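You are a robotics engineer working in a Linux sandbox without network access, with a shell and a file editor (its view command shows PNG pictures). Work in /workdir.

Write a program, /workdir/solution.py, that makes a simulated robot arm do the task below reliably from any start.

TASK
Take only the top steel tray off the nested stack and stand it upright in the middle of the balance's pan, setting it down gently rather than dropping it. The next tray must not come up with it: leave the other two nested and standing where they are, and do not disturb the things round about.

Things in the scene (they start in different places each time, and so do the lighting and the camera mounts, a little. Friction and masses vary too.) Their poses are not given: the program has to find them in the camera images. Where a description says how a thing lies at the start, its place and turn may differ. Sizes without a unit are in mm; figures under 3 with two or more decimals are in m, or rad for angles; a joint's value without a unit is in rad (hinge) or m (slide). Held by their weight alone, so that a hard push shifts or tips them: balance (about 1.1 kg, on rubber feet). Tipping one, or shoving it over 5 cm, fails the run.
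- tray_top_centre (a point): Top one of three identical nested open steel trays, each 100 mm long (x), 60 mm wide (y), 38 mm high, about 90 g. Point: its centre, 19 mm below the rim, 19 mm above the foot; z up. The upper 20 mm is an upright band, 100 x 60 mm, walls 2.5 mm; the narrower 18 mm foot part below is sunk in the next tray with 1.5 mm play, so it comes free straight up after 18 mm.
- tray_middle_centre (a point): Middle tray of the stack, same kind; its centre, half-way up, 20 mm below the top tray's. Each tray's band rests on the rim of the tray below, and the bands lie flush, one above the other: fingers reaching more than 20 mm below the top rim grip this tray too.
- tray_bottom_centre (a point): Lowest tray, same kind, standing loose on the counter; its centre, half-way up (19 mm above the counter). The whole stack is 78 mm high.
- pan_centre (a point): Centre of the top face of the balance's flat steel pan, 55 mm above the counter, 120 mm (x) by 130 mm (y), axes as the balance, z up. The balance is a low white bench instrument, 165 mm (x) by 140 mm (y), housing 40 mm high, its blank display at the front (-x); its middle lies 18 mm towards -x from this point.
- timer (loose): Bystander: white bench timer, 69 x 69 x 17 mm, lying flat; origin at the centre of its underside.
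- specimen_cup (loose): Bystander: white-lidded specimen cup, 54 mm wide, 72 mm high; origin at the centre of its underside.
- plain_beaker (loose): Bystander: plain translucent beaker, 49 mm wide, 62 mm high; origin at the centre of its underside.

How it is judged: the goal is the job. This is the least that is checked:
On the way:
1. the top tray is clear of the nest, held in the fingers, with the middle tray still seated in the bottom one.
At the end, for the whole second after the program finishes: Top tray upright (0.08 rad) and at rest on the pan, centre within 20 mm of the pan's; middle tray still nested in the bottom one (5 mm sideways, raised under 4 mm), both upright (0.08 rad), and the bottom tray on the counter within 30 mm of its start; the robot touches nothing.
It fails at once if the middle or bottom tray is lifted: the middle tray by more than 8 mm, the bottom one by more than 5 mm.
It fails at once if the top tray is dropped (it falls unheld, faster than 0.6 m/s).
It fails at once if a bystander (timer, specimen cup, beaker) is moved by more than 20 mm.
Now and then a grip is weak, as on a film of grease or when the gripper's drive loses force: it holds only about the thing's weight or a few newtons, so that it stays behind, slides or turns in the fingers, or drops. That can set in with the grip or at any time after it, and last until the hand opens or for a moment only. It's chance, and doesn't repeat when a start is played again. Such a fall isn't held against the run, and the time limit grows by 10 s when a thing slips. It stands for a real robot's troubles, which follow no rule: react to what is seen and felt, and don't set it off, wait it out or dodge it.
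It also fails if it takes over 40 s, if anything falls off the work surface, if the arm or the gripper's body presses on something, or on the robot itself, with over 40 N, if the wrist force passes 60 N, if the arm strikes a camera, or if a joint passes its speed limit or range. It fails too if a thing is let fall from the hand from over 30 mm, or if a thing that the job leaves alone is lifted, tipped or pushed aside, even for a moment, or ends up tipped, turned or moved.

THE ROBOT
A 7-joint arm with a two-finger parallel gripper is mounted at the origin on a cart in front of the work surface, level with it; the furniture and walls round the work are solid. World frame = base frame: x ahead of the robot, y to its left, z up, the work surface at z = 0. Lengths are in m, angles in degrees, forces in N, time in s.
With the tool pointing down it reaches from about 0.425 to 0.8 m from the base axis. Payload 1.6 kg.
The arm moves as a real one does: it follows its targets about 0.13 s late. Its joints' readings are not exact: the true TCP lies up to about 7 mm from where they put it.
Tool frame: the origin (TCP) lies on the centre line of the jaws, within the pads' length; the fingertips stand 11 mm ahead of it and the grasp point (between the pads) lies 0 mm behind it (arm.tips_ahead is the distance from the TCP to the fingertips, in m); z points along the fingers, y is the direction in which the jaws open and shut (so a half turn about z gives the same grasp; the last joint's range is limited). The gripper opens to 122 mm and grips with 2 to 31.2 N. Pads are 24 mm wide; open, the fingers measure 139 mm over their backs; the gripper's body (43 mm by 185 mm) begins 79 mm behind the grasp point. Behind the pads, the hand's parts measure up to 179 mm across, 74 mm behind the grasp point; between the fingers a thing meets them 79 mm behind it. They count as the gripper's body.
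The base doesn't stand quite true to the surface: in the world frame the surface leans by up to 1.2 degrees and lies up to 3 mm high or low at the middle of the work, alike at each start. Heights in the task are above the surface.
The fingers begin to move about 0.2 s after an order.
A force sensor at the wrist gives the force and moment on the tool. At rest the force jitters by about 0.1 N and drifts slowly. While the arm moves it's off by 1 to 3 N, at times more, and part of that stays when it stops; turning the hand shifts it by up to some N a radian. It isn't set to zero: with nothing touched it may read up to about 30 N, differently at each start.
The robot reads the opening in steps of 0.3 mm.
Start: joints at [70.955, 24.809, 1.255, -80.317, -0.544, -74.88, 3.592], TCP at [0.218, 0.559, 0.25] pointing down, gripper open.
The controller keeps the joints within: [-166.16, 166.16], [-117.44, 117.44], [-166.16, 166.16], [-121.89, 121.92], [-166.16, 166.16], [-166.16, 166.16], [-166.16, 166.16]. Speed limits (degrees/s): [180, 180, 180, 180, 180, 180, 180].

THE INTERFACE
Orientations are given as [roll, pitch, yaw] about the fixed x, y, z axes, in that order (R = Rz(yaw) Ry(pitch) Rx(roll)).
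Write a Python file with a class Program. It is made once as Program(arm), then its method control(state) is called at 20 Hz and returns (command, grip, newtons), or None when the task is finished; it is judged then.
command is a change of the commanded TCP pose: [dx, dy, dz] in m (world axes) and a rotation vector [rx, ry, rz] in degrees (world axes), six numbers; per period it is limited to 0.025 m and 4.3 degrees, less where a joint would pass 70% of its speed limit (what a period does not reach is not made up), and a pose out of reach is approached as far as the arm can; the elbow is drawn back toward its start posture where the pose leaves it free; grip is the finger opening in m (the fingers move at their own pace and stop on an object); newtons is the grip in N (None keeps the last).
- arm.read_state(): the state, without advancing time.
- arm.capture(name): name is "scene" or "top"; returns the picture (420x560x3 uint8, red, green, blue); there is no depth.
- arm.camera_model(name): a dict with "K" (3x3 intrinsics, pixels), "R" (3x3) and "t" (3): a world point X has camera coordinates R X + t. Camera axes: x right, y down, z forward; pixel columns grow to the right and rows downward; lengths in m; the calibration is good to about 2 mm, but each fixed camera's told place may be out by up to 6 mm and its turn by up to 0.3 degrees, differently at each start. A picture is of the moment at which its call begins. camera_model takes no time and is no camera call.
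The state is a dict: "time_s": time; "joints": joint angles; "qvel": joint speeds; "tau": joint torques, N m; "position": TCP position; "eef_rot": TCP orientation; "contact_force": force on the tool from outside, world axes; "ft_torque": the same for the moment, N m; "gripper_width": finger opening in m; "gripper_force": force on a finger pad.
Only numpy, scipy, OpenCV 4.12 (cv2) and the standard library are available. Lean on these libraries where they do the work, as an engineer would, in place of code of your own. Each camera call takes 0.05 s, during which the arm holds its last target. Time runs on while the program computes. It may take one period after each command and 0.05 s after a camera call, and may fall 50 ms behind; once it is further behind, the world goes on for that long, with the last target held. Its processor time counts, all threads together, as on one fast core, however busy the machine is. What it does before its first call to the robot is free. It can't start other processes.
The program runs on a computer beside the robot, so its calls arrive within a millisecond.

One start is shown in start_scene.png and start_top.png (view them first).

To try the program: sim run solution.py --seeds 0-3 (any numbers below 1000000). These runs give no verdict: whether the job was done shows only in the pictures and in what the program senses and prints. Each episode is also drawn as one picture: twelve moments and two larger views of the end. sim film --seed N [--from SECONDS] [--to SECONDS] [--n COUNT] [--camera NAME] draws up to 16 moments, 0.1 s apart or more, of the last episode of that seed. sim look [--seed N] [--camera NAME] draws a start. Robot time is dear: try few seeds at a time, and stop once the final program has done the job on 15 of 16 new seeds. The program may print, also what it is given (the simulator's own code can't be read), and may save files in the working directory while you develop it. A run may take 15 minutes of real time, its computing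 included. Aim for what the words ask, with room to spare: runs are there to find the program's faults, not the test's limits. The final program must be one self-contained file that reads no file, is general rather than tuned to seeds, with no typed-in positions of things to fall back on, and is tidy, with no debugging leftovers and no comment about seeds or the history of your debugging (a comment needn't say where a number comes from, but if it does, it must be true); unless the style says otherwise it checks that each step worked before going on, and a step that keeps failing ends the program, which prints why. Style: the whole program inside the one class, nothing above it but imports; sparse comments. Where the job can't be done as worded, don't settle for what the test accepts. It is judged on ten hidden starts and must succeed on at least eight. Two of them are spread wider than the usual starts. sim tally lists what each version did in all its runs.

View /workdir/start_scene.png

View /workdir/start_top.png

```bash
cd /workdir; ls -la; sim --help; sim run --help; sim look --help; sim film --help; nproc; python3 -c "import cv2,scipy,numpy;print(cv2.__version__,scipy.__version__,numpy.__version__)"
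```

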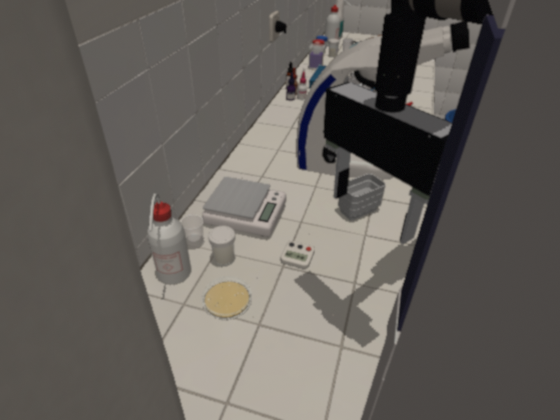

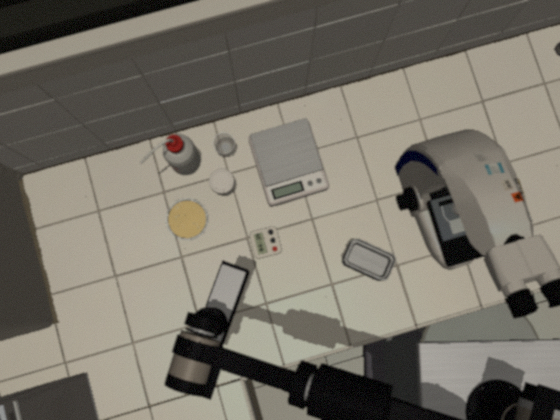

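```text
total 608
drwxr-xr-x  3 agent agent   4096 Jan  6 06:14 .
drwxr-xr-x 23 root  root    4096 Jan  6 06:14 ..
drwxr-xr-x  2 agent agent   4096 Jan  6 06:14 pics
-rw-r--r--  1 agent agent 233704 Jan  1  1970 start_scene.png
-rw-r--r--  1 agent agent 369584 Jan  1  1970 start_top.png
usage: sim [-h] {run,look,film,tally} ...

positional arguments:
  {run,look,film,tally}

options:
  -h, --help            show this help message and exit
usage: sim run [-h] [--seeds SEEDS] [--film] program

positional arguments:
  program

options:
  -h, --help     show this help message and exit
  --seeds SEEDS
  --film
usage: sim look [-h] [--seed SEED] [--camera CAMERA]

options:
  -h, --help       show this help message and exit
  --seed SEED
  --camera CAMERA
usage: sim film [-h] [--seed SEED] [--from START] [--to STOP] [--n N]
                [--camera CAMERA]

options:
  -h, --help       show this help message and exit
  --seed SEED
  --from START
  --to STOP
  --n N
  --camera CAMERA
4
4.12.0 1.16.1 2.3.5
```

```bash
cd /workdir; for s in 0 1 2; do sim look --seed $s; done; sim look --seed 3 --camera top; ls -la pics; sim tally
```

```text
picture: /workdir/pics/look_1.png
picture: /workdir/pics/look_2.png
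picture: /workdir/pics/look_3.png
picture: /workdir/pics/look_4.png
total 1096
drwxr-xr-x 2 agent agent   4096 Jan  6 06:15 .
drwxr-xr-x 3 agent agent   4096 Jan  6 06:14 ..
-rw-r--r-- 1 agent agent 238463 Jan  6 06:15 look_1.png
-rw-r--r-- 1 agent agent 244321 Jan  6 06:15 look_2.png
-rw-r--r-- 1 agent agent 253680 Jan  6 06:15 look_3.png
-rw-r--r-- 1 agent agent 372201 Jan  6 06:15 look_4.png
no runs yet
```

```bash
cd /workdir; mkdir -p data; cat > grab.py <<'E'
import numpy as np, pickle, os, glob
class Program:
    def __init__(s, arm):
        s.arm=arm
    def control(s, st):
        a=s.arm
        d={'st':st,'tips':a.tips_ahead}
        for n in ('top','scene'):
            d[n]=[a.capture(n) for _ in range(3)]; d[n+'_m']=a.camera_model(n)
        k=len(glob.glob('/workdir/data/g*.pkl'))
        pickle.dump(d,open('/workdir/data/g%02d_%d.pkl'%(k,os.getpid()),'wb'))
        print(st, d['top_m'], d['scene_m'], [x for x in dir(a) if x[0]!='_'])
        return None
E
sim run grab.py --seeds 0-7 | cut -c1-400 | head -120; ls data
```

```text
seed 0: ran (1.6 s)
  peaks (forces smoothed over 0.04 s; joint_speed as a share of its limit): {'wrist_N': 2.49, 'joint_speed': 0.02}
  printed:
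    {'time_s': 0.0, 'joints': array([ 70.71408402,  25.39509205,   1.4973545 , -80.82318975,
            -0.19530801, -74.74525138,   3.53978785]), 'qvel': array([-0.16061245, -0.76843666, -0.23989866,  1.00965794, -0.39108257,
           -1.01123199, -0.33287717]), 'tau': array([ 1.52862899e-02, -1.77347570e+01, -8.49747768e-01,  7.87399587e+00,
           -3.67707863e-01, -3.90104469e-02,  2.40941785e-02]), 'position': array([0.21640186, 0.5570688 , 0.23960329]), 'eef_rot': array([-179.60524692,    0.98164655,   68.58871858]), 'contact_force': array([ 2.31104434,  4.4186929 , -7.3998346 ]), 'ft_torque': array([ 0.10867962, -0.14278895, -0.05276317]), 'gripper_force': 0.0, 'gripper_width': 0.121824} {'K': array([[618.26399047,   0.       
           [  0.        , 618.26399047, 217.71682675],
           [  0.        ,   0.        ,   1.        ]]), 'R': array([[ 0.00264445, -0.9999944 , -0.00205245],
           [-0.99014344, -0.00233098, -0.14003765],
           [ 0.14003209,  0.00240254, -0.99014405]]), 't': array([0.47836738, 0.4511737 , 1.31516951])} {'K': array([[404.13883192,   0.        , 279.13101835],
           [  0.        , 404.13883192, 214.08521422],
           [  0.        ,   0.        ,   1.        ]]), 'R': array([[-0.88155198, -0.47110025, -0.03050672],
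           [-0.29031892,  0.5919511 , -0.75187021],
           [ 0.37226474, -0.653956  , -0.65860498]]), 't': array([ 0.57729722, -0.09952183,  1.01584726])} ['IKError', 'camera_model', 'capture', 'read_state', 'tips_ahead']
seed 1: ran (1.6 s)
  peaks (forces smoothed over 0.04 s; joint_speed as a share of its limit): {'wrist_N': 2.49, 'joint_speed': 0.02}
  printed:
    {'time_s': 0.0, 'joints': array([ 70.715741  ,  25.39661058,   1.4950437 , -80.82483909,
            -0.19483994, -74.74086859,   3.53651272]), 'qvel': array([-0.14014374, -0.71645347,  0.0271554 ,  1.13074982, -0.3735121 ,
           -1.11748057, -0.29277524]), 'tau': array([  0.01880906, -17.70854425,  -0.83714633,   7.90519926,
            -0.34435785,  -0.0289429 ,   0.02368376]), 'position': array([0.21640595, 0.55707701, 0.23957724]), 'eef_rot': array([-179.6056191 ,    0.98040533,   68.5914093 ]), 'contact_force': array([ 0.6516251 , -4.22896334, -1.90859246]), 'ft_torque': array([-0.04579833,  0.00947492, -0.04919764]), 'gripper_force': 0.0, 'gripper_width': 0.121824} {'K': array([[618.26399047,   0.        , 279.00
           [  0.        , 618.26399047, 217.71682675],
           [  0.        ,   0.        ,   1.        ]]), 'R': array([[-1.92430822e-02, -9.99814779e-01,  3.35096365e-04],
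           [-9.93107017e-01,  1.90752197e-02, -1.15648553e-01],
           [ 1.15620740e-01, -2.55822117e-03, -9.93290139e-01]]), 't': array([0.47006646, 0.40793438, 1.32370359])} {'K': array([[404.13883192,   0.        , 279.13101835],
           [  0.        , 404.13883192, 214.08521422],
           [  0.        ,   0.        ,   1.        ]]), 'R': array([[-0.85164151, -0.52389251, -0.01560039],
           [-0.33692794,  0.57002576, -0.74936653],
           [ 0.40148014, -0.63293544, -0.66197162]]), 't': array([ 0.64108677, -0.07733486,  1.00109174])} ['IKError', 'camera_model', 'capture', 'read_state', 'tips_ahead']
seed 2: ran (1.6 s)
  peaks (forces smoothed over 0.04 s; joint_speed as a share of its limit): {'wrist_N': 2.49, 'joint_speed': 0.02}
  printed:
    {'time_s': 0.0, 'joints': array([ 70.71797128,  25.3966673 ,   1.4961094 , -80.82334427,
            -0.19664268, -74.73953926,   3.53761699]), 'qvel': array([ 0.06661822, -0.66060532, -0.04009001,  0.90761211, -0.3907915 ,
           -1.18890204, -0.33604358]), 'tau': array([ 1.48134013e-02, -1.77326046e+01, -8.76323404e-01,  7.87370995e+00,
           -3.60526592e-01, -3.72314227e-02, -4.25908994e-03]), 'position': array([0.21638964, 0.55710417, 0.23958686]), 'eef_rot': array([-179.60673856,    0.97755723,   68.59395514]), 'contact_force': array([-0.17299764, -1.59793686, -6.35472767]), 'ft_torque': array([ 0.05613535,  0.09038811, -0.02526127]), 'gripper_force': 0.0, 'gripper_width': 0.121824} {'K': array([[618.26399047,   0.       
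           [  0.        , 618.26399047, 217.71682675],
           [  0.        ,   0.        ,   1.        ]]), 'R': array([[-0.02915078, -0.99951562, -0.01089768],
           [-0.99022865,  0.03036391, -0.13610752],
           [ 0.13637249,  0.00682356, -0.99063413]]), 't': array([0.48007754, 0.42002517, 1.34068654])} {'K': array([[404.13883192,   0.        , 279.13101835],
           [  0.        , 404.13883192, 214.08521422],
           [  0.        ,   0.        ,   1.        ]]), 'R': array([[-0.8602728 , -0.5097343 , -0.01008203],
           [-0.33223667,  0.57549249, -0.74727986],
           [ 0.38671631, -0.63951492, -0.66443296]]), 't': array([ 0.59690493, -0.07668698,  1.01086924])} ['IKError', 'camera_model', 'capture', 'read_state', 'tips_ahead']
seed 3: ran (1.6 s)
  peaks (forces smoothed over 0.04 s; joint_speed as a share of its limit): {'wrist_N': 2.49, 'joint_speed': 0.02}
  printed:
    {'time_s': 0.0, 'joints': array([ 70.71636421,  25.39636916,   1.49445442, -80.82353257,
            -0.19260983, -74.74174167,   3.53813948]), 'qvel': array([-0.00644656, -0.63297969, -0.15159726,  0.94020259, -0.45860639,
           -1.30889721, -0.35429733]), 'tau': array([  0.04142621, -17.72141085,  -0.862638  ,   7.84977106,
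            -0.36120808,  -0.02201687,   0.02915448]), 'position': array([0.21639559, 0.55708428, 0.23958776]), 'eef_rot': array([-179.60372774,    0.97987007,   68.58927574]), 'contact_force': array([2.09066239, 0.00664129, 0.22463282]), 'ft_torque': array([-0.00015882, -0.03050442, -0.01789212]), 'gripper_force': 0.0, 'gripper_width': 0.121824} {'K': array([[618.26399047,   0.        , 279.00247
           [  0.        , 618.26399047, 217.71682675],
           [  0.        ,   0.        ,   1.        ]]), 'R': array([[-0.01237793, -0.99988947, -0.00823657],
           [-0.99232388,  0.01329706, -0.12294918],
           [ 0.12304511,  0.00665149, -0.99237879]]), 't': array([0.47214718, 0.42464849, 1.33972094])} {'K': array([[404.13883192,   0.        , 279.13101835],
           [  0.        , 404.13883192, 214.08521422],
           [  0.        ,   0.        ,   1.        ]]), 'R': array([[-0.85121803, -0.52478248,  0.00558674],
           [-0.35196391,  0.56293837, -0.74781134],
           [ 0.3892933 , -0.63851683, -0.66388778]]), 't': array([ 0.61546166, -0.06186858,  1.01596152])} ['IKError', 'camera_model', 'capture', 'read_state', 'tips_ahead']
seed 4: ran (1.6 s)
  peaks (forces smoothed over 0.04 s; joint_speed as a share of its limit): {'wrist_N': 2.49, 'joint_speed': 0.02}
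  printed:
    {'time_s': 0.0, 'joints': array([ 70.71613149,  25.39668034,   1.4956415 , -80.82220395,
            -0.19449429, -74.74185462,   3.53454376]), 'qvel': array([-0.06110845, -0.77262466, -0.18823515,  1.04266995, -0.4049219 ,
           -1.25176839, -0.35466026]), 'tau': array([ 2.42203135e-02, -1.77538187e+01, -8.72217000e-01,  7.87851707e+00,
           -3.73132596e-01, -2.72282816e-03, -1.06091332e-02]), 'position': array([0.21640002, 0.55709451, 0.2395937 ]), 'eef_rot': array([-179.6049015 ,    0.97884616,   68.59420254]), 'contact_force': array([-5.22025296, -0.45029999, -1.57117987]), 'ft_torque': array([ 0.01141692,  0.15698233, -0.05368952]), 'gripper_force': 0.0, 'gripper_width': 0.121824} {'K': array([[618.26399047,   0.       
           [  0.        , 618.26399047, 217.71682675],
           [  0.        ,   0.        ,   1.        ]]), 'R': array([[-3.27710316e-02, -9.99462866e-01,  1.96168637e-04],
           [-9.89335330e-01,  3.24110917e-02, -1.42003962e-01],
           [ 1.41921329e-01, -4.84769288e-03, -9.89866070e-01]]), 't': array([0.4719193 , 0.43841214, 1.30956282])} {'K': array([[404.13883192,   0.        , 279.13101835],
           [  0.        , 404.13883192, 214.08521422],
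           [  0.        ,   0.        ,   1.        ]]), 'R': array([[-0.8617626 , -0.50728845, -0.00486208],
           [-0.33564441,  0.57731429, -0.74434605],
           [ 0.38040511, -0.63981766, -0.6677764 ]]), 't': array([ 0.61650661, -0.07570052,  1.03284661])} ['IKError', 'camera_model', 'capture', 'read_state', 'tips_ahead']
seed 5: ran (1.6 s)
  peaks (forces smoothed over 0.04 s; joint_speed as a share of its limit): {'wrist_N': 2.49, 'joint_speed': 0.02}
  printed:
    {'time_s': 0.0, 'joints': array([ 70.71648904,  25.39492338,   1.49521065, -80.82605943,
            -0.19417952, -74.74393664,   3.5340419 ]), 'qvel': array([-0.08929343, -0.83454373, -0.08140907,  1.0074759 , -0.3969074 ,
           -1.40026955, -0.43581565]), 'tau': array([  0.0351536 , -17.76018538,  -0.84819257,   7.83770547,
            -0.37786275,  -0.04374132,   0.03479122]), 'position': array([0.2163862 , 0.55705721, 0.23958644]), 'eef_rot': array([-179.60507251,    0.98302556,   68.59464152]), 'contact_force': array([ 1.00151742, -5.19376468, -1.01901979]), 'ft_torque': array([-0.30313101, -0.10048398,  0.22537714]), 'gripper_force': 0.0, 'gripper_width': 0.121824} {'K': array([[618.26399047,   0.        , 279.00
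           [  0.        , 618.26399047, 217.71682675],
           [  0.        ,   0.        ,   1.        ]]), 'R': array([[-1.97496611e-02, -9.99800841e-01, -2.86877707e-03],
           [-9.88844342e-01,  1.99567743e-02, -1.47609602e-01],
           [ 1.47637456e-01, -7.84656438e-05, -9.89041544e-01]]), 't': array([0.47244776, 0.43044848, 1.33795558])} {'K': array([[404.13883192,   0.        , 279.13101835],
           [  0.        , 404.13883192, 214.08521422],
           [  0.        ,   0.        ,   1.        ]]), 'R': array([[-0.85151408, -0.52392946, -0.02053525],
           [-0.31770148,  0.5467075 , -0.77471071],
           [ 0.41712054, -0.65315299, -0.6319823 ]]), 't': array([ 0.64109624, -0.04953659,  1.01029831])} ['IKError', 'camera_model', 'capture', 'read_state', 'tips_ahead']
seed 6: ran (1.6 s)
  peaks (forces smoothed over 0.04 s; joint_speed as a share of its limit): {'wrist_N': 2.49, 'joint_speed': 0.02}
  printed:
    {'time_s': 0.0, 'joints': array([ 70.71393517,  25.39465123,   1.4951508 , -80.82424343,
            -0.19719335, -74.73982526,   3.5369088 ]), 'qvel': array([-0.01141029, -0.78358247, -0.16864181,  1.05302352, -0.43011702,
           -1.26032022, -0.34140446]), 'tau': array([ 4.64500253e-02, -1.77099026e+01, -8.48629094e-01,  7.87869820e+00,
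           -3.89445515e-01, -2.37950998e-02,  5.38250334e-03]), 'position': array([0.21643647, 0.55707541, 0.23960278]), 'eef_rot': array([-179.60766253,    0.97667158,   68.58991144]), 'contact_force': array([-2.29699904,  5.88751876,  0.6534752 ]), 'ft_torque': array([0.15673613, 0.05742227, 0.03428465]), 'gripper_force': 0.0, 'gripper_width': 0.121824} {'K': array([[618.26399047,   0.        , 
           [  0.        , 618.26399047, 217.71682675],
           [  0.        ,   0.        ,   1.        ]]), 'R': array([[ 0.02380366, -0.9997007 , -0.005648  ],
           [-0.99080731, -0.02283857, -0.13333896],
           [ 0.13317006,  0.00877004, -0.9910544 ]]), 't': array([0.44701634, 0.43834767, 1.34010774])} {'K': array([[404.13883192,   0.        , 279.13101835],
           [  0.        , 404.13883192, 214.08521422],
           [  0.        ,   0.        ,   1.        ]]), 'R': array([[-0.87204081, -0.48855751, -0.02926409],
           [-0.30164006,  0.58356797, -0.75396399],
           [ 0.38543235, -0.64866014, -0.6562636 ]]), 't': array([ 0.62247798, -0.08034582,  1.03592331])} ['IKError', 'camera_model', 'capture', 'read_state', 'tips_ahead']
seed 7: ran (1.6 s)
  peaks (forces smoothed over 0.04 s; joint_speed as a share of its limit): {'wrist_N': 2.49, 'joint_speed': 0.02}
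  printed:
    {'time_s': 0.0, 'joints': array([ 70.71454234,  25.39673686,   1.49479775, -80.82669575,
            -0.19448093, -74.74340005,   3.53682171]), 'qvel': array([-0.01430157, -0.69817927, -0.00910595,  0.92943759, -0.40702579,
           -1.16896828, -0.40707747]), 'tau': array([  0.06907232, -17.75078071,  -0.892225  ,   7.90295537,
            -0.37505991,  -0.06719186,   0.02602076]), 'position': array([0.21640973, 0.55704708, 0.23956365]), 'eef_rot': array([-179.60565885,    0.98493145,   68.58961945]), 'contact_force': array([ 1.23879546, -4.13351496,  0.45495819]), 'ft_torque': array([-0.09323248, -0.02368708,  0.01245284]), 'gripper_force': 0.0, 'gripper_width': 0.121824} {'K': array([[618.26399047,   0.        , 279.00
           [  0.        , 618.26399047, 217.71682675],
           [  0.        ,   0.        ,   1.        ]]), 'R': array([[-0.01596171, -0.99964418,  0.02137146],
           [-0.99231799,  0.01321499, -0.12300558],
           [ 0.12267939, -0.02317067, -0.99217584]]), 't': array([0.44950825, 0.42130522, 1.32677765])} {'K': array([[404.13883192,   0.        , 279.13101835],
           [  0.        , 404.13883192, 214.08521422],
           [  0.        ,   0.        ,   1.        ]]), 'R': array([[-0.85145254, -0.52400885, -0.02105454],
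           [-0.31467214,  0.54259808, -0.77882525],
           [ 0.41953548, -0.65650746, -0.6268875 ]]), 't': array([ 0.6127042 , -0.04189957,  1.00239571])} ['IKError', 'camera_model', 'capture', 'read_state', 'tips_ahead']
g00_936.pkl
g01_937.pkl
g02_933.pkl
g03_938.pkl
g04_969.pkl
g05_966.pkl
g06_972.pkl
g07_975.pkl
```

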